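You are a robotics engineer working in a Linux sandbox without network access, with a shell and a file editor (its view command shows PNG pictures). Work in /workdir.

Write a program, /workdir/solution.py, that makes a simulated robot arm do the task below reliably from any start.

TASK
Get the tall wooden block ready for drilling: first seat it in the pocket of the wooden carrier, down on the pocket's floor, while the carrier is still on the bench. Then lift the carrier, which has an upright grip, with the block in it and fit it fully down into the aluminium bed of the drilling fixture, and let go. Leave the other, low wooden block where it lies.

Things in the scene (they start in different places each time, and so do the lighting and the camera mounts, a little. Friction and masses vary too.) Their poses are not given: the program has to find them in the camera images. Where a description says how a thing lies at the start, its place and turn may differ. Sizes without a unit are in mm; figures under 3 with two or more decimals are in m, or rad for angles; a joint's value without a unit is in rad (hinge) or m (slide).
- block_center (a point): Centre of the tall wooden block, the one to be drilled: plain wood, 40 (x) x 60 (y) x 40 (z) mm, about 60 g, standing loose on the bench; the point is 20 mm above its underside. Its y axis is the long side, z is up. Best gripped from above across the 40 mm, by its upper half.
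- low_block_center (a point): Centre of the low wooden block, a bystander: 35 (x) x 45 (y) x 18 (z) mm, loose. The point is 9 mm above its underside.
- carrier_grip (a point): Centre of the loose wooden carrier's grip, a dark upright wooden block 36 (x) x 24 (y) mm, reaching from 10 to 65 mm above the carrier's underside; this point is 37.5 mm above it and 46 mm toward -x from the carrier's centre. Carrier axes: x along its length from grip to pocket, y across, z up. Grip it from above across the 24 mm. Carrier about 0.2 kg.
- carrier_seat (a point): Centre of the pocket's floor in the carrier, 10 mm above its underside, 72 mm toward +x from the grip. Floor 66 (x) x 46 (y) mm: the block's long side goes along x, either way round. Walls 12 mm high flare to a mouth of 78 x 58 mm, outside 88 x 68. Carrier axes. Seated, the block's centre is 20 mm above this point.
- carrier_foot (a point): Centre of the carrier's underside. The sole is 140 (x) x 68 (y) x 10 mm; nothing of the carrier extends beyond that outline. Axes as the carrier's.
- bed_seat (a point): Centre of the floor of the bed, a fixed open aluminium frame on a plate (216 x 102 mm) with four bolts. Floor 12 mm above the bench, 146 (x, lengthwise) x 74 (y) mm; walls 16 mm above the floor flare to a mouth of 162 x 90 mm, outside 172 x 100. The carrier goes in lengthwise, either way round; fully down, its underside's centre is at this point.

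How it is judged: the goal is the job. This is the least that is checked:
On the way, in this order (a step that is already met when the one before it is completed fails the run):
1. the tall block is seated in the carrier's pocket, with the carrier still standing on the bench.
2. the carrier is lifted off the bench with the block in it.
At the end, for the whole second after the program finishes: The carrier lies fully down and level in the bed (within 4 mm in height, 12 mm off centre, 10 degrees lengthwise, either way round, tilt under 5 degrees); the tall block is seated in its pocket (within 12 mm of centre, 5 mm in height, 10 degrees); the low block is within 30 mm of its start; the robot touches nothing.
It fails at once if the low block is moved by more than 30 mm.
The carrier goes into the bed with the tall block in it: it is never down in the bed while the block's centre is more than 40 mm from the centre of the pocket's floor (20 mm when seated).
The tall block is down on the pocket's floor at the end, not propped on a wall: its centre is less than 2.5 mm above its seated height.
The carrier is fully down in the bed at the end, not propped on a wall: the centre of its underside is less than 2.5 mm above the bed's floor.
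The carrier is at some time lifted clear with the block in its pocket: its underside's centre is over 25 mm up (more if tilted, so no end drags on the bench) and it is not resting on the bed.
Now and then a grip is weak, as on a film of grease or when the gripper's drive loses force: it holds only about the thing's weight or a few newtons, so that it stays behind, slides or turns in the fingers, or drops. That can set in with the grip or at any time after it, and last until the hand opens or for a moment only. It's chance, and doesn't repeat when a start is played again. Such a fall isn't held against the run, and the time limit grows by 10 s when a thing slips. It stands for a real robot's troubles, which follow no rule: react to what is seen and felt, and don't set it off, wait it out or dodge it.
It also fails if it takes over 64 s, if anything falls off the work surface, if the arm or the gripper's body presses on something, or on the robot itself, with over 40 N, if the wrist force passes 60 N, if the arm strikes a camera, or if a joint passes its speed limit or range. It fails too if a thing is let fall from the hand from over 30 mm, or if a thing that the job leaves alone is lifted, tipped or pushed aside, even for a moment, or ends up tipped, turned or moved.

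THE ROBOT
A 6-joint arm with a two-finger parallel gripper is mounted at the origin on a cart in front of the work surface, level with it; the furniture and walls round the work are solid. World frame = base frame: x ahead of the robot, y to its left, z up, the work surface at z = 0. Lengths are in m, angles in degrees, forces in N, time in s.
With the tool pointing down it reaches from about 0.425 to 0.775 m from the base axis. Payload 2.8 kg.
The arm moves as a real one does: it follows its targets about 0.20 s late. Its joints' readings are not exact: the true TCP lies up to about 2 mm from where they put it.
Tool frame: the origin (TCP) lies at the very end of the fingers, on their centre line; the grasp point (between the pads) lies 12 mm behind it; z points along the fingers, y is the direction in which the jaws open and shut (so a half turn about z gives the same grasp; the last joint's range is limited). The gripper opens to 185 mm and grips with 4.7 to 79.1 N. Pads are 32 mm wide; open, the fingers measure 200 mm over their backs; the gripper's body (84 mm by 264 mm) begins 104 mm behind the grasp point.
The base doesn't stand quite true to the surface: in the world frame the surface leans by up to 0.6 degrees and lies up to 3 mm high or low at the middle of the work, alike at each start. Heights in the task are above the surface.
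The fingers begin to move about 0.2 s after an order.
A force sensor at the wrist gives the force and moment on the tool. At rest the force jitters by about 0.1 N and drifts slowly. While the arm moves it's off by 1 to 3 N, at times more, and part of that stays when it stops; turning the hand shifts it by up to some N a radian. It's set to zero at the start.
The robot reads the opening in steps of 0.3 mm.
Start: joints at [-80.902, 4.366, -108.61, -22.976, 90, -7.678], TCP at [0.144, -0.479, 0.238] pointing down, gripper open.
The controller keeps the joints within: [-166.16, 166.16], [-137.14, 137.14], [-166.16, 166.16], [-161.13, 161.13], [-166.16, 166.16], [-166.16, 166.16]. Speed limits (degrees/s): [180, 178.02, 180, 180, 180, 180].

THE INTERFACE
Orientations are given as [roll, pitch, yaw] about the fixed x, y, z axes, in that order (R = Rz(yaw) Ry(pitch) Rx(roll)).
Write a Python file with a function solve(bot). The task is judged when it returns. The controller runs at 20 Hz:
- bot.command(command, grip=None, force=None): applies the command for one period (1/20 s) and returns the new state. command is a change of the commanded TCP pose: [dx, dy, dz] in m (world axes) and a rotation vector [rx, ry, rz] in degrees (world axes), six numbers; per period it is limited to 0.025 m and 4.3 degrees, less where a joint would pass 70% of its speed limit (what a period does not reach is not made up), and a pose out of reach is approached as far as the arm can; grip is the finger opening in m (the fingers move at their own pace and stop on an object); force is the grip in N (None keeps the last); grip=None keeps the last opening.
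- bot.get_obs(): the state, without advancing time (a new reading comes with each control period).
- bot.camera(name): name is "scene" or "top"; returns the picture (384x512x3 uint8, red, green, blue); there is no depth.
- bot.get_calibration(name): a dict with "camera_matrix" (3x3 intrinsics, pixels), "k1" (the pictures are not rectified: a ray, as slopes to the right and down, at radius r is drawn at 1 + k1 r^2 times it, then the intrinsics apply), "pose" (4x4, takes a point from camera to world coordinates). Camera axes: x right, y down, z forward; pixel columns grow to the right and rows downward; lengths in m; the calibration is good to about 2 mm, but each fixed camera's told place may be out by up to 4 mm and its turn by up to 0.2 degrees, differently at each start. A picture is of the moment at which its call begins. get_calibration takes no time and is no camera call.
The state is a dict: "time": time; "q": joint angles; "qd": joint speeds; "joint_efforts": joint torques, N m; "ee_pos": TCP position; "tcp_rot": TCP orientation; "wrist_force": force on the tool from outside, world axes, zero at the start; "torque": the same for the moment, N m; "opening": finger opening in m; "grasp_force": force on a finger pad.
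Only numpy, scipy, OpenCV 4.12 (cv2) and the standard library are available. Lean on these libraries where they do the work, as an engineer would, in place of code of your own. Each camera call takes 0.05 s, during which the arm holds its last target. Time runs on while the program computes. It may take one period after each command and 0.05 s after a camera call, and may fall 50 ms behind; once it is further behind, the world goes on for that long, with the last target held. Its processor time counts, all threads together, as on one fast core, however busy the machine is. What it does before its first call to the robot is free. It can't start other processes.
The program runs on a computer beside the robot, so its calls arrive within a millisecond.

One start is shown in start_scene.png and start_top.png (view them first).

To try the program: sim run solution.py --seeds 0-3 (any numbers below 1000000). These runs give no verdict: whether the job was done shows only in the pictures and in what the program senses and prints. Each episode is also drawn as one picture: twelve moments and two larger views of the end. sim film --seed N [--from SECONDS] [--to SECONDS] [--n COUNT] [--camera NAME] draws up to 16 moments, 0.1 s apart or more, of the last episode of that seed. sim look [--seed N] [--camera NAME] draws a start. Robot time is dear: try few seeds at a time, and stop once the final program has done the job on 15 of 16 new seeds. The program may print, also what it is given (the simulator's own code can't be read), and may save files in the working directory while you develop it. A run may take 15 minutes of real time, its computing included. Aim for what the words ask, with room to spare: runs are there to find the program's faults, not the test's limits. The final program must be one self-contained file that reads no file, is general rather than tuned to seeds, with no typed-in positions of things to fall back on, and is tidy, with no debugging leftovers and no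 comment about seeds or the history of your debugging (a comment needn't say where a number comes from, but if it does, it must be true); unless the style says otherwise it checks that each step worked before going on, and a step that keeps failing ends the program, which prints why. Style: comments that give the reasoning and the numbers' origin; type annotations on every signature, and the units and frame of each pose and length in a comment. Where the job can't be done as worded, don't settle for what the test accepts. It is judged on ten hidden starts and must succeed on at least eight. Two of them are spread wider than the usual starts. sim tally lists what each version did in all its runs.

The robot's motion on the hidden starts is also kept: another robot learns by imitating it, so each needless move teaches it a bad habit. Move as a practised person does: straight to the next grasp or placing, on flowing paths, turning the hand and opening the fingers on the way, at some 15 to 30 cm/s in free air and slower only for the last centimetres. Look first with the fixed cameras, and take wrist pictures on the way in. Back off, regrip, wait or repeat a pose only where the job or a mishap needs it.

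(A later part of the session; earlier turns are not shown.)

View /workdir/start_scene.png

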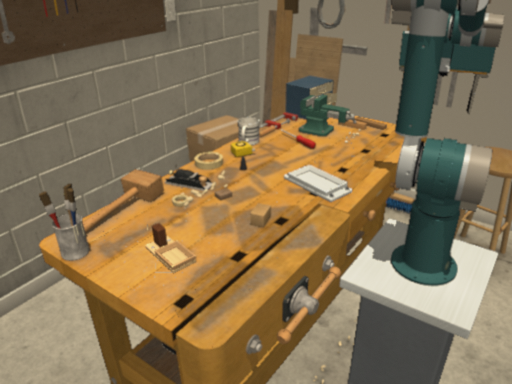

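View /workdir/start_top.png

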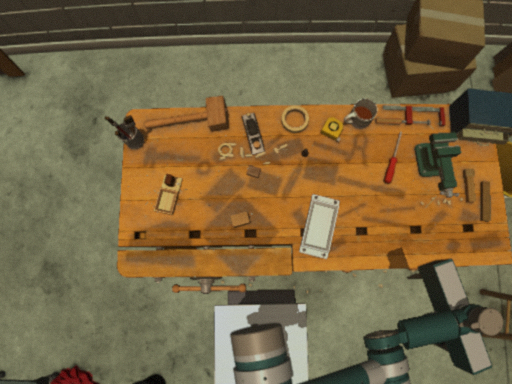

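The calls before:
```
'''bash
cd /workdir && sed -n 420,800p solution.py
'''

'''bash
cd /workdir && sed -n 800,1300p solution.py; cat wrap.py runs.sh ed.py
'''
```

```text
        columns, rows = np.meshgrid(*map(np.arange, self.low, high))
        self.rays = view.rays(np.dstack([columns, rows])).astype(np.float32)
        self.fine_rays = cv2.resize(self.rays, None, fx=FINE, fy=FINE)
        self.pixel_index = np.kron(np.arange(rows.size).reshape(rows.shape),
                                   np.ones((FINE, FINE), int))
        self.others_nearness = np.zeros(self.pixel_index.shape, np.float32)
        for other in others:
            self.draw(other, self.others_nearness)

    def draw(self, thing: Thing, nearness: Array) -> Array:
        """Draw into a buffer of inverse depths (1/m); returns each point's face number, or 0."""
        faces = apply(thing.pose, thing.shape.faces)
        normals = thing.shape.normals @ thing.pose[:3, :3].T
        offsets = np.einsum("ij,ij->i", faces[:, 0] - self.view.eye, normals)
        outlines = (self.view.project(faces) - self.low + 0.5) * FINE - 0.5
        lows = np.maximum(outlines.min(axis=1).astype(int), 0)
        highs = np.minimum(outlines.max(axis=1).astype(int) + 2, nearness.shape[::-1])
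        labels = np.zeros(nearness.shape, np.uint8)
        for k in np.flatnonzero((offsets < -0.005) & (highs > lows).all(axis=1)):
            area = np.s_[lows[k, 1]:highs[k, 1], lows[k, 0]:highs[k, 0]]
            near = cv2.transform(self.fine_rays[area], normals[k:k + 1] / offsets[k])
            mask = np.zeros(near.shape, np.uint8)
            cv2.fillConvexPoly(mask, np.rint((outlines[k] - lows[k]) * 16).astype(np.int32), 1,
                               shift=4)
            front = (mask > 0) & (near > nearness[area])
            np.copyto(nearness[area], near, where=front)
            labels[area][front] = k + 1
        return labels

    def compare(self, thing: Thing) -> tuple[Array, Array]:
        """Draw the thing in the face colours that suit the picture best.

        Returns, for the pixels on and next to it, picture less drawing (n, 3) and the drawing's
        change (n, 3, 6) with the thing's shift (per m) and turn (per rad) in bench axes.
        """
        nearness = self.others_nearness.copy()
        labels = self.draw(thing, nearness)
        if not labels.any():
            return np.zeros((0, 3)), np.zeros((0, 3, 6))
        rows, columns = self.image.shape[:2]
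        count = len(thing.shape.faces) + 1
        cover = np.bincount((self.pixel_index * count + labels).ravel(),
                            minlength=rows * columns * count).reshape(rows, columns, count)[..., 1:]
        cover = cover[..., cover.any(axis=(0, 1))].astype(np.float32) / FINE ** 2
        cover = cv2.GaussianBlur(cover, (5, 5), BLUR).reshape(rows, columns, -1)
        share = cover.sum(axis=2)

        # What lies behind the outline is guessed from the pixels just outside it.
        outside = (share < 0.04).astype(np.float32)
        spread = np.dstack([self.image * outside[..., None], outside])
        spread = cv2.GaussianBlur(spread, None, 1.0) + 1e-3 * cv2.GaussianBlur(spread, None, 3.0)
        behind = spread[..., :3] / (spread[..., 3:] + 1e-9)

        used = share > 0.02
        design = cover[used]
        target = self.image[used] - (1 - share[used, None]) * behind[used]
        # A face seen edge-on could take any colour, so each is drawn a little toward the mean
        # colour at its place.
        mean = design.T @ self.image[used] / (design.sum(axis=0)[:, None] + 1e-6)
        colours = np.linalg.solve(design.T @ design + 0.1 * np.eye(design.shape[1]),
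                                  design.T @ target + 0.1 * mean).clip(0, 255)
        drawing = (cover @ colours + (1 - share[..., None]) * behind).astype(np.float32)

        def slope(dx: int, dy: int) -> Array:
            """The drawing's gradient, less that of the surroundings, which do not move."""
            whole, still = (cv2.Sobel(layer, -1, dx, dy, ksize=1, scale=0.5)[used]
                            for layer in (drawing, behind))
            return whole - (1 - share[used, None]) * still

        # A pixel on the outline moves with the nearest part of the thing.
        own = cv2.dilate(nearness * (labels > 0), np.ones((5, 5)))[FINE // 2::FINE, FINE // 2::FINE]
        own = np.where(own > 0, own, cv2.dilate(own, np.ones((7, 7))))[used].clip(0.1)
        points = self.view.eye + self.rays[used] / own[:, None]
        shift = 1e-4  # m, for the derivative of the projection
        flow = (self.view.project(points[:, None] + shift * np.eye(3))
                - self.view.project(points)[:, None]).transpose(0, 2, 1) / shift
        flow = np.dstack([flow, np.cross((points - thing.pose[:3, 3])[:, None], flow)])
        return (self.image - drawing)[used], -np.dstack([slope(1, 0), slope(0, 1)]) @ flow


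def fit(views: Sequence[View], thing: Thing, others: Sequence[Thing] = (),
        freedom: Sequence[int] = ON_LEVEL) -> tuple[Thing, float]:
    """Refine a pose that is right to a pixel or two, by Gauss-Newton on picture less drawing.

    The others may hide parts of the thing. Also returns the misfit: what is left unexplained,
    as a share of the edges' strength.
    """
    windows = [Window(view, thing, others) for view in views]
    freedom = list(freedom)
    damping = np.diag(np.array([1 / 0.004] * 3 + [1 / 0.15] * 3)[freedom] ** 2)  # 1/m, 1/rad
    for _ in range(3 * len(freedom)):
        errors, changes = map(np.concatenate, zip(*(window.compare(thing) for window in windows)))
        # 12 grey levels allows for grain and noise; shadows and bolts lie beyond, and count less.
        weights = 1 / np.sqrt(12.0 ** 2 + (errors ** 2).mean(axis=1))
        system = (changes[..., freedom] * weights[:, None, None]).reshape(-1, len(freedom))
        step = np.zeros(6)
        step[freedom] = np.linalg.solve(system.T @ system + damping,
                                        system.T @ (errors * weights[:, None]).ravel())
        thing = Thing(thing.shape, nudged(thing.pose, step[:3], step[3:]))
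        if np.abs(step[:3]).max() < 1e-4 and np.abs(step[3:]).max() < 2e-3:
            break
    strength = np.linalg.norm(changes[..., :3], axis=(1, 2)).sum() * CELL
    return thing, float(np.linalg.norm(errors, axis=1).sum() / (strength + 1e-6))


# ---------------------------------------------------------------------------------------------
# Finding things
# ---------------------------------------------------------------------------------------------

DIRECTIONS = 12  # edge directions told apart, 15 degrees each


def edge_maps(view: View) -> Array:
    """How surely (0 to 1) a colour edge runs through each pixel, for each direction."""
    image = cv2.GaussianBlur(np.log(view.image + 20), None, 0.6)  # in logs, shade matters little
    gx, gy = (cv2.Sobel(image, -1, dx, 1 - dx, scale=0.125) for dx in (1, 0))
    channels = np.array([[1.0, 1.0, 0.7]])  # the wood's weak blue is the noisiest
    xx, xy, yy = (cv2.transform(part, channels) for part in (gx * gx, gx * gy, gy * gy))
    angles = np.arange(DIRECTIONS, dtype=np.float32) * np.pi / DIRECTIONS
    across = np.array([np.sqrt(np.abs(xx * s * s - xy * (2 * s * c) + yy * c * c))
                       for s, c in zip(np.sin(angles), np.cos(angles))])
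    strength = np.maximum(across - 1.5 * np.roll(across, DIRECTIONS // 2, axis=0), 0)
    # Saturating lets a faint but whole outline beat a few strong edges of something else.
    return strength / (strength + 0.04)


def is_wood(colours: Array) -> Array:
    """Whether colours (..., 3; log of grey level + 20) are brown, lit or in shade.

    The limits are wide of the two blocks' colours, and leave out grey, black, red and yellow.
    """
    red, green, blue = np.moveaxis(colours, -1, 0)
    return (red - green > 0.07) & (red - green < 0.5) & (green - blue > 0.1) & (green - blue < 0.75)


def peaks(score: Array, count: int, least: float) -> Array:
    """Bench points (m) of the highest local maxima of a score on the grid, within reach."""
    highest = (score == cv2.dilate(score, np.ones((13, 13)))) & (score > least)
    highest &= np.hypot(GRID[..., 0], GRID[..., 1]) < REACH[1] + 0.025
    return GRID[highest][np.argsort(-score[highest])[:count]]


def turned_poses(place: Array, pivot: Sequence[float], yaws: Array,
                 tilts: Sequence[float] = (0.0,)) -> Array:
    """Poses at these yaws, pitches and rolls (degrees) that keep a pivot (m, own frame) at a place."""
    return poses_at(place, np.radians(list(product(tilts, tilts, yaws)))) @ pose_at(*-np.array(pivot))


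class Look:
    """One look, from the top and the side or from the side alone, and the searches on it."""

    def __init__(self, *views: View) -> None:
        self.views, self.top, self.side = views, views[0], views[-1]
        self.edges = [edge_maps(view) for view in self.views]

    def edge_scores(self, shape: Shape, poses: Array, shifts: Array = np.zeros((1, 3))) -> Array:
        """Mean edge evidence (0 to 1) for each pose (n, 4, 4) at each small shift (k, 3; m)."""
        rotations, origins = poses[:, :3, :3].transpose(0, 2, 1), poses[:, None, :3, 3]
        points = shape.edge_points @ rotations + origins
        ahead = points + 0.005 * shape.edge_runs @ rotations
        normals, corners = shape.normals @ rotations, shape.faces[:, 0] @ rotations + origins
        centre = points.mean(axis=(0, 1))
        scores = np.zeros((len(poses), len(shifts)))
        for view, edges in zip(self.views, self.edges):
            seen = (((view.eye - corners) * normals).sum(axis=2) > 0) @ shape.edge_faces > 0
            weights = (seen / seen.sum(axis=1, keepdims=True)).astype(np.float32)
            pixels = view.project(points)
            runs = view.project(ahead) - pixels
            layer = np.rint(np.arctan2(runs[..., 1], runs[..., 0]) * DIRECTIONS / np.pi) % DIRECTIONS
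            # Each direction's map lies below the last, so one remap reads them all.
            stacked = edges.reshape(-1, edges.shape[2])
            pixels[..., 1] += layer * edges.shape[1]
            pixels = pixels.astype(np.float32)
            moves = (view.project(centre + shifts) - view.project(centre)).astype(np.float32)
            for k, (right, down) in enumerate(moves):
                found = cv2.remap(stacked, pixels[..., 0] + right, pixels[..., 1] + down,
                                  cv2.INTER_LINEAR)
                scores[:, k] += np.einsum("ij,ij->i", found, weights) / len(self.views)
        return scores

    def best_poses(self, shape: Shape, poses: Array, reach: float,
                   rises: Sequence[float] = (0.0,)) -> tuple[Array, Array]:
        """Edge scores and poses, best first, with each pose moved within reach (m) to its best."""
        steps = np.arange(-reach, reach + 1e-6, CELL)
        shifts = np.array(list(product(steps, steps, rises)))
        scores = self.edge_scores(shape, poses, shifts)
        poses = poses.copy()
        poses[:, :3, 3] += shifts[scores.argmax(axis=1)]
        order = np.argsort(-scores.max(axis=1))
        return scores.max(axis=1)[order], poses[order]

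    def doubt(self, thing: Thing, misfit: float) -> float:
        """How unlike the real thing a fitted one looks: about 0 if true, 0.4 or more for clutter."""
        doubt = 0.4 + 0.15 * misfit - self.edge_scores(thing.shape, thing.pose[None])[0, 0]
        steps = np.linspace(-0.7, 0.7, 12)
        if thing.shape in (BLOCK, LOW_BLOCK):  # plain wood has an even top, and one hue all over
            length, width, height = thing.shape.extent
            top = level_grid(steps * length, steps * width, height)
            inside = np.vstack([top * [1, 1, share] for share in (0.2, 0.5, 0.8)])
            from_top = np.log(self.top.sample(apply(thing.pose, top)) + 20)
            from_side = np.log(self.side.sample(apply(thing.pose, inside)) + 20)
            doubt += 2 * from_top.std(axis=(0, 1)).mean()
            doubt += 0.4 * (2 - is_wood(from_top).mean() - is_wood(from_side).mean())
        elif thing.shape is not BED:  # a carrier's grip is far darker than the bench
            middle = level_grid(GRIP_X + 0.008 * steps, 0.008 * steps, GRIP_TOP - 0.008)
            for view in self.views:
                green = view.sample(apply(thing.pose, middle))[..., 1]
                doubt += 0.3 * (green > 0.7 * np.median(view.sample(GRID[::8, ::8])[..., 1])).mean()
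        return float(doubt)

    def fitted(self, shape: Shape, pose: Array, others: Sequence[Thing],
               freedom: Sequence[int] = ON_LEVEL) -> tuple[float, Thing]:
        """The doubt and the thing after refining a rough pose."""
        thing, misfit = fit(self.views, Thing(shape, pose), others, freedom)
        # Things neither float nor sink in: beyond a fit's error of 3 mm, each mm adds 0.04.
        return self.doubt(thing, misfit) + 40 * max(abs(thing.gap_to(others)) - 0.003, 0.0), thing

    def standing(self, shape: Shape, groups: Sequence[Array], reach: float,
                 others: Sequence[Thing]) -> list[tuple[float, Thing]]:
        """Doubts and fits of a level thing, for the most promising groups of rough poses."""
        guesses = [self.best_poses(shape, poses, reach) for poses in groups]
        guesses.sort(key=lambda guess: -guess[0][0])
        return [self.fitted(shape, poses[0], others)
                for scores, poses in guesses[:3] if scores[0] > 0.75 * guesses[0][0][0]]

    def propped(self, shape: Shape, poses: Array, reach: float, others: Sequence[Thing],
                floors: Sequence[float]) -> list[tuple[float, Thing]]:
        """Doubts and fits of a thing that may lie tilted, up to a wall's height above the poses.

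        One found nearly flat on one of the floors (heights, m) is fitted as lying on it. A tilted
        pose has more freedom to flatter a fit, so it gets a little more doubt.
        """
        _, poses = self.best_poses(shape, poses, reach, np.arange(0.004, 0.031, 0.006))
        random = np.random.default_rng(0)
        found = []
        for pose in poses[:3]:
            for size in (1.0, 0.6, 0.3):  # close in on the edges from the coarse steps above
                steps = random.normal(size=(2, 150, 3)) * size
                steps[:, 0] = 0
                trials = pose @ poses_at(steps[0] * 0.002, steps[1] * 0.07)
                pose = trials[self.edge_scores(shape, trials).argmax()]
            doubt, thing = self.fitted(shape, pose, others, ANY_WAY)
            levels = [pose_at(*thing.pose[:2, 3], z, yaw_of(thing.pose)) for z in floors]
            flat = [self.fitted(shape, level, others) for level in levels if is_seated(thing, level)]
            found += flat or [(doubt + 0.06, thing)]
        return found

    def find_bed(self) -> list[tuple[float, Thing]]:
        """The bed is a bright colourless patch of its plate's size."""
        colours = self.top.sample(GRID + [0, 0, BED_FLOOR])
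        metal = (colours.min(axis=2) > 0.65 * colours.max(axis=2)) & (colours[..., 0] > 70)
        metal = ndimage.binary_fill_holes(ndimage.binary_closing(metal, np.ones((3, 3))))
        metal = ndimage.binary_opening(metal, np.ones((5, 5)))
        groups = []
        for contour in cv2.findContours(metal.astype(np.uint8), cv2.RETR_EXTERNAL,
                                        cv2.CHAIN_APPROX_SIMPLE)[0]:
            (j, i), (a, b), angle = cv2.minAreaRect(contour)
            if np.abs(np.array([max(a, b), min(a, b)]) * CELL - 2 * BED.extent[:2]).max() < 0.05:
                groups.append(turned_poses(GRID[round(i), round(j)], (0, 0, 0),
                                           90 * (a > b) - angle + np.arange(-9, 10, 3)))
        return self.standing(BED, groups, 0.024, [])

    def grip_spots(self, rise: float) -> Array:
        """Bench points (m) over which both cameras see the dark red grip, raised by rise (m)."""
        def darkness(view: View, z: float) -> Array:
            colours = cv2.blur(view.sample(GRID + [0, 0, z + rise]), (3, 3)) + 1
            red = colours[..., 0] / colours[..., 1]  # 1 for black and grey, over 3 for red paint
            dark = 1 - colours[..., 1] / np.median(colours[..., 1])
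            return dark.clip(0, 0.7) * ((red - 1.1) / 0.3).clip(0, 1) * (red < 3)

        score = np.min([darkness(self.top, GRIP_TOP), darkness(self.side, 0.035),
                        darkness(self.side, 0.055)], axis=0)
        score = cv2.GaussianBlur(score, None, 2.0)
        return peaks(score, 4, max(0.15, 0.6 * score.max()))

    def find_carrier(self, shape: Shape, bed: Thing) -> list[tuple[float, Thing]]:
        """A carrier on the bench: it is swung round each likely grip."""
        groups = [turned_poses(spot, (GRIP_X, 0, 0), np.arange(0, 360, 6))
                  for spot in self.grip_spots(0.0)]
        return self.standing(shape, groups, 0.009, [bed])

    def block_spots(self, height: float, taken: Sequence[Thing]) -> Array:
        """Bench points (m), off the things in taken, where plain wood of this height (m) may stand.

        Stains and shadows lie in the bench, so the pictures laid flat on it agree there. Behind
        a raised thing they differ, while at the height of its top they agree again.
        """
        def flat(view: View, z: float) -> Array:
            return cv2.GaussianBlur(np.log(view.sample(GRID + [0, 0, z]) + 20), None, 1.0)

        difference = flat(self.side, 0.0) - flat(self.top, 0.0)
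        levels = (difference * 100 + 128).clip(0, 255).astype(np.uint8)  # medianBlur needs bytes
        exposure = (cv2.medianBlur(levels, 51).astype(np.float32) - 128) / 100
        raised = np.minimum(np.linalg.norm(difference - exposure, axis=2) / 0.2, 1)
        behind = np.zeros(raised.shape)
        for z in np.array([0.2, 0.5, 0.8]) * height:
            beyond = self.side.eye + (GRID + [0, 0, z] - self.side.eye) / (1 - z / self.side.eye[2])
            cells = ((beyond - GRID[0, 0]) / CELL)[..., 1::-1].astype(np.float32)
            behind += cv2.remap(raised, cells, None, cv2.INTER_LINEAR) / 3

        above = flat(self.top, height)
        unlike = np.linalg.norm(flat(self.side, height) - above - exposure, axis=2)
        score = cv2.blur(behind * np.exp(-(unlike / 0.25) ** 2) * is_wood(above), (9, 9))
        for thing in taken:
            score[thing.covers(GRID, 0.01)] = 0
        return peaks(score, 8, 0.1)

    def find_block(self, shape: Shape, others: Sequence[Thing]) -> list[tuple[float, Thing]]:
        """A block of this shape standing on the bench, clear of the others."""
        groups = [turned_poses(spot, (0, 0, 0), np.arange(0, 180, 12))
                  for spot in self.block_spots(shape.extent[2], others)]
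        return self.standing(shape, groups, 0.021, others)


def likeliest(found: Sequence[tuple[float, Thing]], limit: float = 0.4) -> Thing | None:
    """The thing with the least doubt, if that is under the limit."""
    doubt, thing = min(found, key=lambda pair: pair[0], default=(np.inf, None))
    return thing if doubt < limit else None


def is_seated(thing: Thing, seat: Array) -> bool:
    """Whether the thing is down in the seat (a pose), either way round.

    With no corner 4 mm up, the centre is less than 2.5 mm up. Both seats leave 3 mm each side,
    and as much again is allowed for the errors of two fits.
    """
    error = relative(seat, thing.pose)
    corners = apply(error, rectangle(*2 * thing.shape.extent[:2], 0.0))
    return bool(np.abs(error[:2, 3]).max() < 0.0065 and np.abs(corners[:, 2]).max() < 0.004
                and abs(wrap(yaw_of(error), np.pi)) < np.radians(9))


@dataclass(frozen=True)
class Scene:
    """Where the things are believed to be. The low block, only ever avoided, may be unseen."""
    bed: Thing
    carrier: Thing
    block: Thing
    low_block: Thing | None

    @property
    def pocket(self) -> Array:
        """The pose of a seated block."""
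        return self.carrier.pose @ BLOCK_IN_CARRIER

    @property
    def berth(self) -> Array:
        """The pose of a carrier fully down in the bed."""
        return self.bed.pose @ CARRIER_IN_BED

    @property
    def fixed(self) -> list[Thing]:
        """The things that the job does not move."""
        return [thing for thing in (self.bed, self.low_block) if thing is not None]

    def seen_anew(self, old: View, new: View) -> Scene:
        """The scene as the same pictures give it after a correction of the top camera's pose."""
        def moved(thing: Thing | None) -> Thing | None:
            if thing is None:
                return None
            place = thing.pose[:3, 3]
            return Thing(thing.shape,
                         nudged(thing.pose, new.locate(old.project(place), place[2]) - place))
        return Scene(*map(moved, (self.bed, self.carrier, self.block, self.low_block)))


def first_survey(look: Look) -> Scene:
    """Find everything while it all stands on the bench."""
    bed = likeliest(look.find_bed())
    if bed is None:
        raise Failure("the bed is not to be seen")
    carrier = likeliest(look.find_carrier(CARRIER, bed))
    if carrier is None:
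        raise Failure("the carrier is not to be seen")
    block = likeliest(look.find_block(BLOCK, [bed, carrier]), 0.5)
    if block is None:
        raise Failure("the tall block is not to be seen")
    low_block = likeliest(look.find_block(LOW_BLOCK, [bed, carrier, block]), 0.5)
    # Now that all are known, leave out of each fit what the others hide.
    scene = Scene(bed, carrier, block, low_block)
    return replace(scene, carrier=fit(look.views, carrier, [block, *scene.fixed])[0],
```

```text
    return replace(scene, carrier=fit(look.views, carrier, [block, *scene.fixed])[0],
                   block=fit(look.views, block, [carrier, *scene.fixed])[0])


PROPPED_TILTS = (-20, -10, 0, 10, 20)  # degrees: an edge on a wall's rim gives 7 to 18
PLAIN_TO_SEE = 0.08  # a doubt under which a level pose is taken without trying tilted ones


def refind_carrier(look: Look, scene: Scene) -> Thing | None:
    """Find the carrier after a mishap, when it may lie in the bed or on a wall of it."""
    shape = LOADED_CARRIER if is_seated(scene.block, scene.pocket) else CARRIER
    found = look.find_carrier(shape, scene.bed)
    found += look.standing(shape, [scene.berth @ np.array(EITHER_WAY)], 0.003, scene.fixed)
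    if likeliest(found, PLAIN_TO_SEE) is None:
        for spot in look.grip_spots(0.015)[:2]:
            if any(thing.covers(spot, 0.12) for thing in scene.fixed):  # the sole reaches 116 mm
                poses = turned_poses(spot + [0, 0, 0.05], (GRIP_X, 0, 0.05), np.arange(0, 360, 10),
                                     PROPPED_TILTS)
                found += look.propped(shape, poses, 0.003, scene.fixed, (0.0, BED_FLOOR))
    carrier = likeliest(found)
    return None if carrier is None else Thing(CARRIER, carrier.pose)


def refind_block(look: Look, scene: Scene) -> Thing | None:
    """Find the block after a mishap, when it may lie in the pocket or on another thing."""
    others = [scene.carrier, *scene.fixed]
    found = look.find_block(BLOCK, others) + [look.fitted(BLOCK, scene.pocket, others)]
    if likeliest(found, PLAIN_TO_SEE) is None:
        spots = [spot for spot in look.block_spots(0.055, [])  # its top, when about half a wall up
                 if any(thing.covers(spot, 0.03) for thing in others)]
        for spot in [scene.pocket[:3, 3] * [1, 1, 0], *spots[:3]]:
            poses = turned_poses(spot + [0, 0, 0.02], (0, 0, 0.02), np.arange(0, 180, 15),
                                 PROPPED_TILTS)
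            found += look.propped(BLOCK, poses, 0.015, others, (0.0, BED_FLOOR, scene.pocket[2, 3]))
    return likeliest(found, 0.35)


def later_survey(look: Look, scene: Scene, with_carrier: bool) -> Scene | None:
    """The scene after a mishap, with the carrier sought too or not; None if a thing is not seen."""
    carrier = refind_carrier(look, scene) if with_carrier else scene.carrier
    block = None if carrier is None else refind_block(look, replace(scene, carrier=carrier))
    if block is None:
        return None
    if with_carrier:
        freedom = ON_LEVEL if tilt_of(carrier.pose) < 1e-6 else ANY_WAY
        carrier = fit(look.views, carrier, [block, *scene.fixed], freedom)[0]
    return replace(scene, carrier=carrier, block=block)


# ---------------------------------------------------------------------------------------------
# The arm
# ---------------------------------------------------------------------------------------------

PERIOD = 0.05
TRAVEL_SPEED, LIFT_SPEED = 0.28, 0.18  # m/s
TURN_SPEED = np.radians(75)            # rad/s; the controller allows 86 degrees/s
TOOL_FROM_HAND = pose_at(roll=np.pi)   # the robot's tool frame has z down the fingers
# The start pose shows that the arm's plane passes this far (m) beside the base axis.
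ARM_OFFSET = 0.067
WRIST_RANGE = np.radians(158)  # the last joint stops at 166 degrees
# From pressing the fingertips on the bench: moments are about a point this far (m) above them.
SENSOR_HEIGHT = 0.258
# From carrying the carrier: the moment (N m) that each m/s^2 of the hand's own motion adds.
HAND_INERTIA = 0.176
KNOCK_FORCE = 10.0  # N; the sensor is off by some 3 N in motion


def bearing(pose: Array) -> float:
    """The first joint's angle (rad) with the hand upright at this pose."""
    x, y = pose[:2, 3]
    return float(np.arctan2(y, x) - np.arcsin(ARM_OFFSET / np.hypot(x, y)))


def wrist_angle(pose: Array) -> float:
    """The last joint's angle (rad) with the hand upright at this pose."""
    return wrap(bearing(pose) - yaw_of(pose))


def turn_between(start: Array, goal: Array) -> float:
    """The hand's turn about z (rad), the way round that keeps the last joint in its range."""
    return bearing(goal) - bearing(start) - wrist_angle(goal) + wrist_angle(start)


def eased(steps: Array, ramp: float) -> Array:
    """Progress (0 to 1) after each period of these steps, with changes of speed spread over ramp (s)."""
    window = np.hanning(max(round(ramp / PERIOD), 1) + 2)[1:-1]
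    progress = np.cumsum(np.convolve(steps, window))
    return progress / progress[-1]


def even_steps(amount: float, speed: float) -> Array:
    """Equal steps, one per period, that add up to the amount at no more than the speed."""
    count = max(int(np.ceil(amount / speed / PERIOD)), 1)
    return np.full(count, max(amount, 1e-6) / count)


def plan_path(start: Array, goal: Array, height: float, slow_stretch: float = 0.0,
              slow_speed: float = LIFT_SPEED) -> Array:
    """Hand poses, one per period: up to the height (m), across, and down along the goal's z axis.

    The three parts overlap, so that the corners are rounded and the hand never stops between
    them. The last slow_stretch (m) of the way down is at slow_speed (m/s).
    """
    rise, drop = max(height - start[2, 3], 0.0), max(height - goal[2, 3], 0.0)
    down = -goal[:3, 2] * drop / goal[2, 2]
    across = goal[:3, 3] - down - start[:3, 3] - [0, 0, rise]
    first, last = Rotation.from_matrix([start[:3, :3], goal[:3, :3]]).as_euler("xyz")
    turns = np.r_[(last - first)[:2], turn_between(start, goal)]
    duration = max(np.linalg.norm(across) / TRAVEL_SPEED, np.linalg.norm(turns) / TURN_SPEED)

    slow = min(slow_stretch, drop)
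    rising = eased(even_steps(rise, LIFT_SPEED), 0.35)
    crossing = eased(even_steps(duration, 1.0), np.clip(0.3 + duration / 2, 0.3, 0.7))
    sinking = eased(np.r_[even_steps(drop - slow, LIFT_SPEED), even_steps(slow, slow_speed)], 0.35)
    # The hand is within 2 mm of the upright line until it is three quarters up, and again from
    # when it is a quarter down. The hand's turn counts as a swing of a point 0.1 m from its axis.
    near = 0.002 / max(np.linalg.norm(across), 0.1 * np.linalg.norm(turns), 0.004)
    wait = max(np.searchsorted(rising, 0.75) - np.searchsorted(crossing, near), 0) * (rise > 0.002)
    arrive = max(wait + np.searchsorted(crossing, 1 - near) - np.searchsorted(sinking, 0.25), 0)
    count = max(wait + len(crossing), (arrive + len(sinking)) * (drop > 0.002),
                len(rising) * (rise > 0.002))

    def timed(progress: Array, delay: int) -> Array:
        return np.r_[np.zeros(delay), progress, np.ones(count)][:count, None]

    crossed = timed(crossing, wait)
    places = (start[:3, 3] + timed(rising, 0) * [0, 0, rise] + crossed * across
              + timed(sinking, arrive) * down)
    # A straight line may cut inside the arm's reach; bow it out by just what that takes.
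    radii = np.hypot(places[:, :1], places[:, 1:2])
    arch = np.sin(np.pi * crossed)
    bow = ((min(REACH[0], radii[0, 0], radii[-1, 0]) - radii) / np.maximum(arch, 0.3)).max()
    places[:, :2] *= 1 + max(bow, 0.0) * arch / radii
    return poses_at(places, first + crossed * turns)


@dataclass(frozen=True)
class Reading:
    """The robot's state after one period, in the bench frame."""
    time: float
    hand: Array    # pose
    wrench: Array  # force (N) and moment (N m) at the wrist
    opening: float
    squeeze: float


class Arm:
    """The robot, commanded by hand poses in the bench frame."""

    def __init__(self, bot: Any) -> None:
        self.bot = bot
        self.readings: deque[Reading] = deque(maxlen=40)
        self.record(bot.get_obs())
        self.commanded = self.now.hand
        # The hand comes to rest a mm or two from what is commanded; this is that offset (m).
        self.sag = np.zeros(3)

    @property
    def now(self) -> Reading:
        """The latest reading."""
        return self.readings[-1]

    @property
    def target(self) -> Array:
        """The pose at which the hand will come to rest."""
        return nudged(self.commanded, self.sag)

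    def record(self, state: dict[str, Any]) -> None:
        """Keep a state of the robot as a reading."""
        roll, pitch, yaw = np.radians(state["tcp_rot"])
        hand = BENCH_FROM_WORLD @ pose_at(*state["ee_pos"], yaw, pitch, roll) @ TOOL_FROM_HAND
        wrench = np.array([state["wrist_force"], state["torque"]]) @ WORLD_FROM_BENCH[:3, :3]
        self.readings.append(Reading(state["time"], hand, wrench.ravel(), state["opening"],
                                     state["grasp_force"]))

    def step(self, pose: Array | None = None, grip: float | None = None,
             force: float | None = None) -> None:
        """Spend one period heading for the pose (None: hold), with an opening (m) and force (N)."""
        command = self.commanded if pose is None else nudged(pose, -self.sag)
        old, new = WORLD_FROM_BENCH @ self.commanded, WORLD_FROM_BENCH @ command
        turn = Rotation.from_matrix(new[:3, :3] @ old[:3, :3].T).as_rotvec(degrees=True)
        self.record(self.bot.command(np.r_[new[:3, 3] - old[:3, 3], turn], grip=grip, force=force))
        self.commanded = command

    def recent_wrench(self) -> Array:
        """The median wrench of 0.15 to 0.5 s ago: the sensor's zero wanders as the arm moves."""
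        readings = list(self.readings)
        return np.median([reading.wrench for reading in readings[-11:-3] or readings[:1]], axis=0)

    def pitch_moment(self) -> float:
        """The moment (N m) about the jaws' axis, without the part due to the hand's acceleration.

        It is the median over 0.25 s, which passes over the jolts of the joints' friction.
        """
        readings = list(self.readings)[-7:]
        times = np.array([reading.time for reading in readings])
        hands = np.array([reading.hand for reading in readings])
        body = hands[:, :3, 3] + 0.15 * hands[:, :3, 2]  # about the middle of the gripper's body
        speeds = np.diff(body, axis=0) / np.diff(times)[:, None]
        accelerations = np.diff(speeds, axis=0) / (times[2:] - times[:-2])[:, None] * 2
        return float(np.median([
            reading.wrench[3:] @ reading.hand[:3, 1] - HAND_INERTIA * rate @ reading.hand[:3, 0]
            for reading, rate in zip(readings[1:-1], accelerations)]))

    def back_off(self, rise: float = 0.0) -> None:
        """Give up the way that the lagging hand has still to go, and rise (m) from there."""
        goal = self.now.hand[:3, 3] + [0, 0, rise]
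        while (distance := np.linalg.norm(goal - self.target[:3, 3])) > 1e-6:
            share = min(0.015 / distance, 1.0)  # 0.3 m/s, well within the joints' speed limits
            self.step(nudged(self.target, (goal - self.target[:3, 3]) * share))

    def feels_knock(self) -> bool:
        """Whether the force has jumped, other than by lifting off something that was pressed."""
        rising = self.target[2, 3] > self.now.hand[2, 3] + 0.003
        change = (self.now.wrench - self.recent_wrench())[:3]
        return bool(not rising and np.linalg.norm(change) > KNOCK_FORCE)

    def follow(self, path: Array, opening: float | None = None) -> None:
        """Move the empty hand along a path, stopping if it meets something.

        The fingers take the opening (m) on the way, once they are up and clear of things.
        """
        for pose in path:
            self.step(pose, opening if pose[2, 3] > path[:, 2, 3].max() - 0.01 else None)
            if self.feels_knock():
                self.back_off(0.01)
                raise Mishap("the hand met something")

    def open(self, opening: float) -> None:
        """Stop pressing down, open the fingers (m) and wait until they are nearly there."""
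        lag = np.clip(self.now.hand[2, 3] - self.target[2, 3], 0.0, 0.01)
        rest = nudged(self.target, [0, 0, lag])
        for _ in range(20):
            self.step(rest, opening)
            if self.now.opening > opening - 0.01:
                self.readings = deque([self.now], maxlen=40)  # older ones include the load
                return
        raise Failure("the fingers do not open")


# ---------------------------------------------------------------------------------------------
# Gripping and placing
# ---------------------------------------------------------------------------------------------

# While the hand creeps the sensor is good to about 0.5 N, so the floor can be felt even through a
# grip that holds only 2 N. Pressing with 9 N is enough to level a carrier that has pitched in the
# fingers (that took 5 N at a grip of 25 N).
FLOOR_FORCE, TOUCH_FORCE, PRESS_FORCE = 1.3, 3.0, 9.0  # N
FLOOR_TOLERANCE = 0.002  # m: a touch this near the expected height counts as the floor
FUNNEL_STRETCH, FUNNEL_SPEED, TOUCH_SPEED = 0.020, 0.035, 0.008  # m (walls are 16 mm), m/s, m/s
# Height (m) of empty fingertips or a carried underside over the bench: the tallest thing in the
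# work area is the carrier's 65 mm grip, and a fall should be no longer than need be.
CLEAR_HEIGHT = 0.078
PAD_WIDTH, FINGER_THICKNESS = 0.032, 0.0075  # m, from the robot's description


@dataclass(frozen=True)
class Grasp:
    """A way to grip a thing."""
    pose: Array     # of the hand, in the thing's frame
    width: float    # m between the pads when gripped
    opening: float  # m between the pads on the way in and out
    force: float    # N


# The fingers open 12 mm each side, twice the cameras' worst error before the hand is sighted.
# The carrier needs the firmer grip because its weight tries to turn it between the pads.
# The first grasp of each list is the usual one; the rest are for when something is in the way.
BLOCK_GRASPS = [Grasp(pose_at(x, 0.0, z, yaw), width, width + play, 15.0)
                for play, z, (yaw, width), x in product(
                    (0.024, 0.012), (0.020, 0.026, 0.031), ((0.0, 0.040), (np.pi / 2, 0.060)),
                    (0.0, 0.012, -0.012)) if not (yaw and x)]
# Fingertips 31 mm up pass over the pocket's rim and leave 34 mm of the grip between the pads.
CARRIER_GRASPS = [Grasp(pose_at(GRIP_X, 0.0, z), GRIP_WIDTH, GRIP_WIDTH + play, 36.0)
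                  for z, play in product((0.031, 0.045), (0.024, 0.012))]


def free_grasp(thing: Thing, grasps: Sequence[Grasp], others: Sequence[Thing]) -> Grasp:
    """The first grasp whose open fingers stay 3 mm clear of the other things."""
    finger = area_points(PAD_WIDTH + 0.006, FINGER_THICKNESS + 0.006)
    for grasp in grasps:
        aside = np.array([0.0, (grasp.opening + FINGER_THICKNESS) / 2, 0.0])
        tips = [apply(thing.pose @ grasp.pose, finger + sign * aside) for sign in (1, -1)]
        if all((other.heights_at(tip) < tip[:, 2] - 0.0025).all() for other in others for tip in tips):
            return grasp
    raise Failure("there is no room for the fingers round the thing to be gripped")


def choose_ways(hand: Array, moves: Sequence[tuple[Array, Array, Array]]) -> tuple[Array, Array]:
    """Which way round to grip and to seat in the first move, so that all take the least turning.

    A move is the thing's pose, the hand's pose in its frame, and the seat's pose. Returns the
    first move's grasp pose and seat pose, each turned half round or not.
    """
    def cost(ways: Sequence[Array]) -> float:
        hands = [hand]
        for (start, grasp, seat), gripped, seated in zip(moves, ways[::2], ways[1::2]):
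            hands += [start @ grasp @ gripped, seat @ seated @ grasp @ gripped]
        total = 0.0
        for before, after in zip(hands, hands[1:]):
            turning = abs(turn_between(before, after)) / TURN_SPEED
            travel = np.linalg.norm(after[:3, 3] - before[:3, 3]) / TRAVEL_SPEED
            radius = np.hypot(*after[:2, 3])
            total += (max(turning, travel) + 0.3 * turning
                      + 100 * (abs(wrist_angle(after)) > WRIST_RANGE)
                      + 300 * max(REACH[0] - radius, radius - REACH[1] + 0.01, 0.0))
        return total

    best = min(product(EITHER_WAY, repeat=2 * len(moves)), key=cost)
    return moves[0][1] @ best[0], moves[0][2] @ best[1]


class Load:
    """A thing in the hand, and the watch kept on it."""

    def __init__(self, arm: Arm, thing: Thing, grasp: Grasp, empty_moment: float) -> None:
        self.arm, self.shape, self.grasp = arm, thing.shape, grasp
        # The thing's pose in the hand's frame. The jaws have centred and squared it between them.
        seen = relative(arm.now.hand, thing.pose)
        self.pose = pose_at(seen[0, 3], 0.0, seen[2, 3], yaw_of(np.linalg.inv(grasp.pose)))
        self.start_height = arm.now.hand[2, 3]
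        self.lifted_periods = 0
        self.weakened = False  # whether the pads' force has dipped, as it does when a thing slides
        # The carrier's weight lies beyond its grip, so while it is held level it pitches the
        # hand by about 0.1 N m (measured). The moment goes when it swings down in the fingers.
        self.empty_moment = empty_moment
        self.moments: deque[float] = deque(maxlen=12)

    def hand_for(self, pose: Array) -> Array:
        """The hand's pose that puts the thing at this pose."""
        return pose @ np.linalg.inv(self.pose)

    def check_present(self) -> None:
        """Raise a Mishap if the fingers have closed on nothing."""
        self.weakened |= self.arm.now.squeeze < 0.8 * self.grasp.force
        if self.arm.now.opening < self.grasp.width - 0.004:
            self.arm.back_off(0.015)  # or the hand would go on down onto what it has dropped
            raise Mishap("the thing slid out of the fingers")

    def check_level(self) -> None:
        """Raise a Slip if the carrier's weight no longer pitches the hand."""
        self.lifted_periods += self.arm.now.hand[2, 3] > self.start_height + 0.003
        if self.shape is not CARRIER or self.lifted_periods < 5:
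            return
        moment = (self.arm.pitch_moment() - self.empty_moment) * self.pose[0, 0]
        # After the lift, compare with the last 0.6 s, since turning shifts the sensor's zero.
        if moment < (np.median(self.moments) - 0.06 if self.moments else 0.045):
            raise Slip("the carrier swung down in the fingers")
        self.moments.append(moment)

    def carry(self, path: Array, watch_level: bool) -> Array:
        """Follow the path to its end or to a first touch on the way down.

        Returns the wrench as it was before any touch.
        """
        arm = self.arm
        for pose in path:
            arm.step(pose)
            self.check_present()
            free = arm.recent_wrench()
            if np.linalg.norm(arm.now.hand[:2, 3] - path[-1, :2, 3]) < 0.006:
                if (arm.now.wrench - free)[2] > TOUCH_FORCE and arm.now.hand[2, 3] > arm.target[2, 3]:
                    break
            elif arm.feels_knock():
                arm.back_off()
                raise Slip("the load met something on the way")
            elif watch_level:
                self.check_level()
        return free

    def off_wall(self, wrench: Array) -> Array:
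        """The level direction (bench frame) away from where the wrench says the thing is touched.

        Wood sticks on the flared walls, so the force's own direction says little; its line of
        action, where it crosses the thing's underside, does tell which wall it is.
        """
        thing = self.arm.now.hand @ self.pose
        force, moment = wrench.reshape(2, 3) @ thing[:3, :3]
        sensor = apply(np.linalg.inv(self.pose), [0.0, 0.0, SENSOR_HEIGHT])
        touch = sensor[:2] + (np.array([-moment[1], moment[0]]) - sensor[2] * force[:2]) / force[2]
        outward = (touch / self.shape.extent[:2]).clip(-1, 1)
        return -thing[:3, :2] @ (outward * (np.abs(outward) > 0.5))

    def settle(self, goal: Array, free: Array) -> bool:
        """Creep down to the goal (a hand pose), giving way to walls. True if the floor was felt."""
        arm = self.arm
        shift = np.zeros(3)
        lowest, idle = np.inf, 0
        while idle < 24:  # periods without getting any lower
            self.check_present()
            wrench = arm.now.wrench - free
            gap = arm.now.hand[2, 3] - goal[2, 3]
            lowest, idle = (gap, 0) if gap < lowest - 0.001 else (lowest, idle + 1)
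            z = arm.target[2, 3]
            if gap < -FLOOR_TOLERANCE:
                return False
            if gap < FLOOR_TOLERANCE and wrench[2] > FLOOR_FORCE:
                return True
            if wrench[2] > TOUCH_FORCE:
                # Contact is stiff, 5 to 20 N/mm: never aim more than 1.5 mm below the hand.
                z = max(z + (wrench[2] - PRESS_FORCE) * 5e-5, arm.now.hand[2, 3] - 0.0015)
                shift = (shift + 0.0004 * self.off_wall(wrench)).clip(-0.007, 0.007)
            else:
                z -= PERIOD * (TOUCH_SPEED if z < goal[2, 3] + 0.006 else 2 * TOUCH_SPEED)
            arm.step(nudged(goal, [*shift[:2], z - goal[2, 3]]))
        return False

    def lay_down(self, z: float) -> None:
        """Lower the hand to z (m) with a load that may hang askew, until it is down or presses."""
        arm = self.arm
        below = nudged(arm.target, [0, 0, z - arm.target[2, 3]])
        # It may have slid down by as much as the pads cover of it, so go slowly for twice as far.
        free = self.carry(
            plan_path(arm.target, below, arm.target[2, 3], 2 * FUNNEL_STRETCH, FUNNEL_SPEED), False)
        arm.back_off()

        # If its far end has touched first, swing the hand down about that end, which would
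        # otherwise stick on the bench. The pads' centre is 12 mm above the fingertips.
        pivot_height = 0.012 - self.pose[2, 3]
        radius = np.hypot(self.shape.extent[0] + abs(self.pose[0, 3]), pivot_height)
        heights = np.arange(arm.target[2, 3] - z, -0.001, -FUNNEL_SPEED * PERIOD)
        spans = np.sqrt((radius ** 2 - (pivot_height + heights) ** 2).clip(0))
        backward = -np.sign(self.pose[0, 3]) * below[:3, 0] * (self.shape is CARRIER)
        for height, span in zip(heights, spans):
            arm.step(nudged(below, backward * (span - spans[0]) + [0, 0, height]))
            if (arm.now.wrench - free)[2] > PRESS_FORCE:
                arm.back_off()
                return


# ---------------------------------------------------------------------------------------------
# The job
# ---------------------------------------------------------------------------------------------

ATTEMPTS = 5  # a look and another try take some 10 s, so the 64 s allow no more


class Job:
    """The steps of the job, and what is believed of the scene between them."""

    def __init__(self, bot: Any) -> None:
        self.cameras = Cameras(bot)
        self.scene = first_survey(Look(self.cameras.top, self.cameras.side))
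        self.arm = Arm(bot)
        self.home = self.arm.target
        self.carrier_home = self.scene.carrier.pose
        self.carrier_in_doubt = False  # whether it may have moved since it was last seen

    def run(self) -> None:
        """Work from the scene as it is until the job is seen to be done."""
        for attempt in range(ATTEMPTS):
            try:
                if attempt:
                    self.look_again()
                    if self.block_is_seated() and is_seated(self.scene.carrier, self.scene.berth):
                        return
                self.work()
                return
            except Mishap as mishap:
                print(f"{self.arm.now.time:.1f} s: {mishap}")
        raise Failure(f"{ATTEMPTS} attempts went wrong")

    def block_is_seated(self) -> bool:
        """Whether the block is believed to be down in the pocket."""
        return is_seated(self.scene.block, self.scene.pocket)

    def work(self) -> None:
        """Do the steps that remain."""
        scene = self.scene
        carrier_is_level = tilt_of(scene.carrier.pose) < np.radians(4)
        if not self.block_is_seated() and not carrier_is_level:
            self.move_carrier(self.carrier_home)
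            raise Mishap("the carrier had to be stood on the bench again")
        if not self.block_is_seated():
            self.seat_block()
        if not is_seated(self.scene.carrier, self.scene.berth):
            self.move_carrier(None)
        # Straight up, until the fingers are clear of the grip and of the side camera's sight.
        above = nudged(self.arm.target, [0, 0, 0.11 - self.arm.target[2, 3]])
        self.arm.follow(plan_path(self.arm.target, above, above[2, 3]))
        if not self.looks_done():
            raise Mishap("the side camera does not show the job as done")

    def seat_block(self) -> None:
        """Put the block into the carrier's pocket."""
        scene = self.scene
        grasp = free_grasp(scene.block, BLOCK_GRASPS, [scene.carrier, *scene.fixed])
        gripped, seat = choose_ways(self.arm.target, [
            (scene.block.pose, grasp.pose, scene.pocket),
            (scene.carrier.pose, CARRIER_GRASPS[0].pose, scene.berth)])
        grasp, way = replace(grasp, pose=gripped), relative(scene.pocket, seat)
        empty_moment = self.grip(scene.block, grasp)
        load = Load(self.arm, self.scene.block, grasp, empty_moment)
        self.place(load, self.scene.pocket @ way, "block")
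        self.scene = replace(self.scene, block=Thing(BLOCK, self.scene.pocket))

    def move_carrier(self, spot: Array | None) -> None:
        """Put the carrier into the bed, or at a spot (a pose) on the bench if one is given."""
        scene = self.scene
        grasp = free_grasp(scene.carrier, CARRIER_GRASPS, [scene.block, *scene.fixed])
        gripped, seat = choose_ways(self.arm.target, [

import pickle,time
_solve=solve
LOG=[];PICS=[];SCENES=[]
class Spy:
    def __init__(s,b):s.b=b;s.o=b.get_obs();s.grip=None;s.force=None
    def get_obs(s):return s.b.get_obs()
    def get_calibration(s,n):return s.b.get_calibration(n)
    def camera(s,n):
        im=s.b.camera(n);PICS.append((n,s.o,im));return im
    def command(s,c,grip=None,force=None):
        if grip is not None:s.grip=grip
        if force is not None:s.force=force
        g,f=fault(s)
        s.o=s.b.command(c,grip=g,force=f);LOG.append((np.array(c),s.o));return s.o
def fault(s):return s.grip,s.force
_settle=Load.settle
def settle(self,goal,free):
    a=self.arm;t0=a.now.time;g0=a.now.hand[2,3]-goal[2,3];r=_settle(self,goal,free)
    print(f' settle {r} t {t0:.1f}-{a.now.time:.1f} gap {g0*1000:.1f}->{(a.now.hand[2,3]-goal[2,3])*1000:.1f} shift',((a.target-goal)[:2,3]*1000).round(1),'xy err',((a.now.hand-goal)[:2,3]*1000).round(1),'moments',np.round([MOM[0],max(MARG)],3) if MOM else "");MOM.clear();MARG.clear();return r
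Load.settle=settle
MOM=[];MARG=[]
_cl=Load.check_level
def cl(self):
    ref=np.median(self.moments) if self.moments else None
    try:_cl(self)
    finally:
        if self.lifted_periods>=5 and self.shape is CARRIER:MOM.append((self.arm.pitch_moment()-self.empty_moment)*self.pose[0,0]);MARG.append(0 if ref is None else ref-MOM[-1])
Load.check_level=cl
_mo=mark_offset
def mark_offset(t,h):
    r=_mo(t,h);print(' mark',None if r is None else (h[:2,:2]@r*1000).round(1),'r',np.hypot(*h[:2,3]).round(3));return r
_ls=later_survey
def later_survey(look,scene,wc):
    r=_ls(look,scene,wc);SCENES.append((look.views and [v.__dict__ for v in look.views],[None if t is None else t.pose for t in(scene.bed,scene.carrier,scene.block,scene.low_block)],r and (r.carrier.pose,r.block.pose)))
    d=lambda p:(np.r_[p[:3,3]*1000,np.degrees([yaw_of(p),tilt_of(p)])]).round(0).tolist()
    print(' survey',r and ('carrier',d(r.carrier.pose),'in bed',d(relative(r.berth,r.carrier.pose)),'block',d(r.block.pose),'in pocket',d(relative(r.pocket,r.block.pose))));return r
_ld=Job.looks_done
END=[]
def ld(self):
    r=_ld(self);sc=self.scene;END.append((dict(self.cameras.side.__dict__,image=np.mean([p[2] for p in PICS[-2:]],0,dtype=np.float32)),sc.bed.pose,sc.carrier.pose,sc.block.pose));return r
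Job.looks_done=ld
def solve(bot):
    try:_solve(Spy(bot))
    finally:pickle.dump((LOG,PICS,SCENES,END),open(f'data/r{time.time_ns()}.pkl','wb'))
f=$1; shift
for s in "$@"; do sim run $f --seeds $s | grep -v '^1 run'; for r in data/r1*.pkl; do [ -f $r ] && mv $r data/run$s.pkl; done; done
class Ed:
    def __init__(s):s.s=open('solution.py').read()
    def r(s,a,b):
        assert s.s.count(a)==1,(s.s.count(a),a);s.s=s.s.replace(a,b)
    def span(s,a,b,new):
        assert s.s.count(a)==1,(s.s.count(a),a);i=s.s.index(a);j=s.s.index(b,i);s.s=s.s[:i]+new+s.s[j:]
    def save(s):open('solution.py','w').write(s.s)
```

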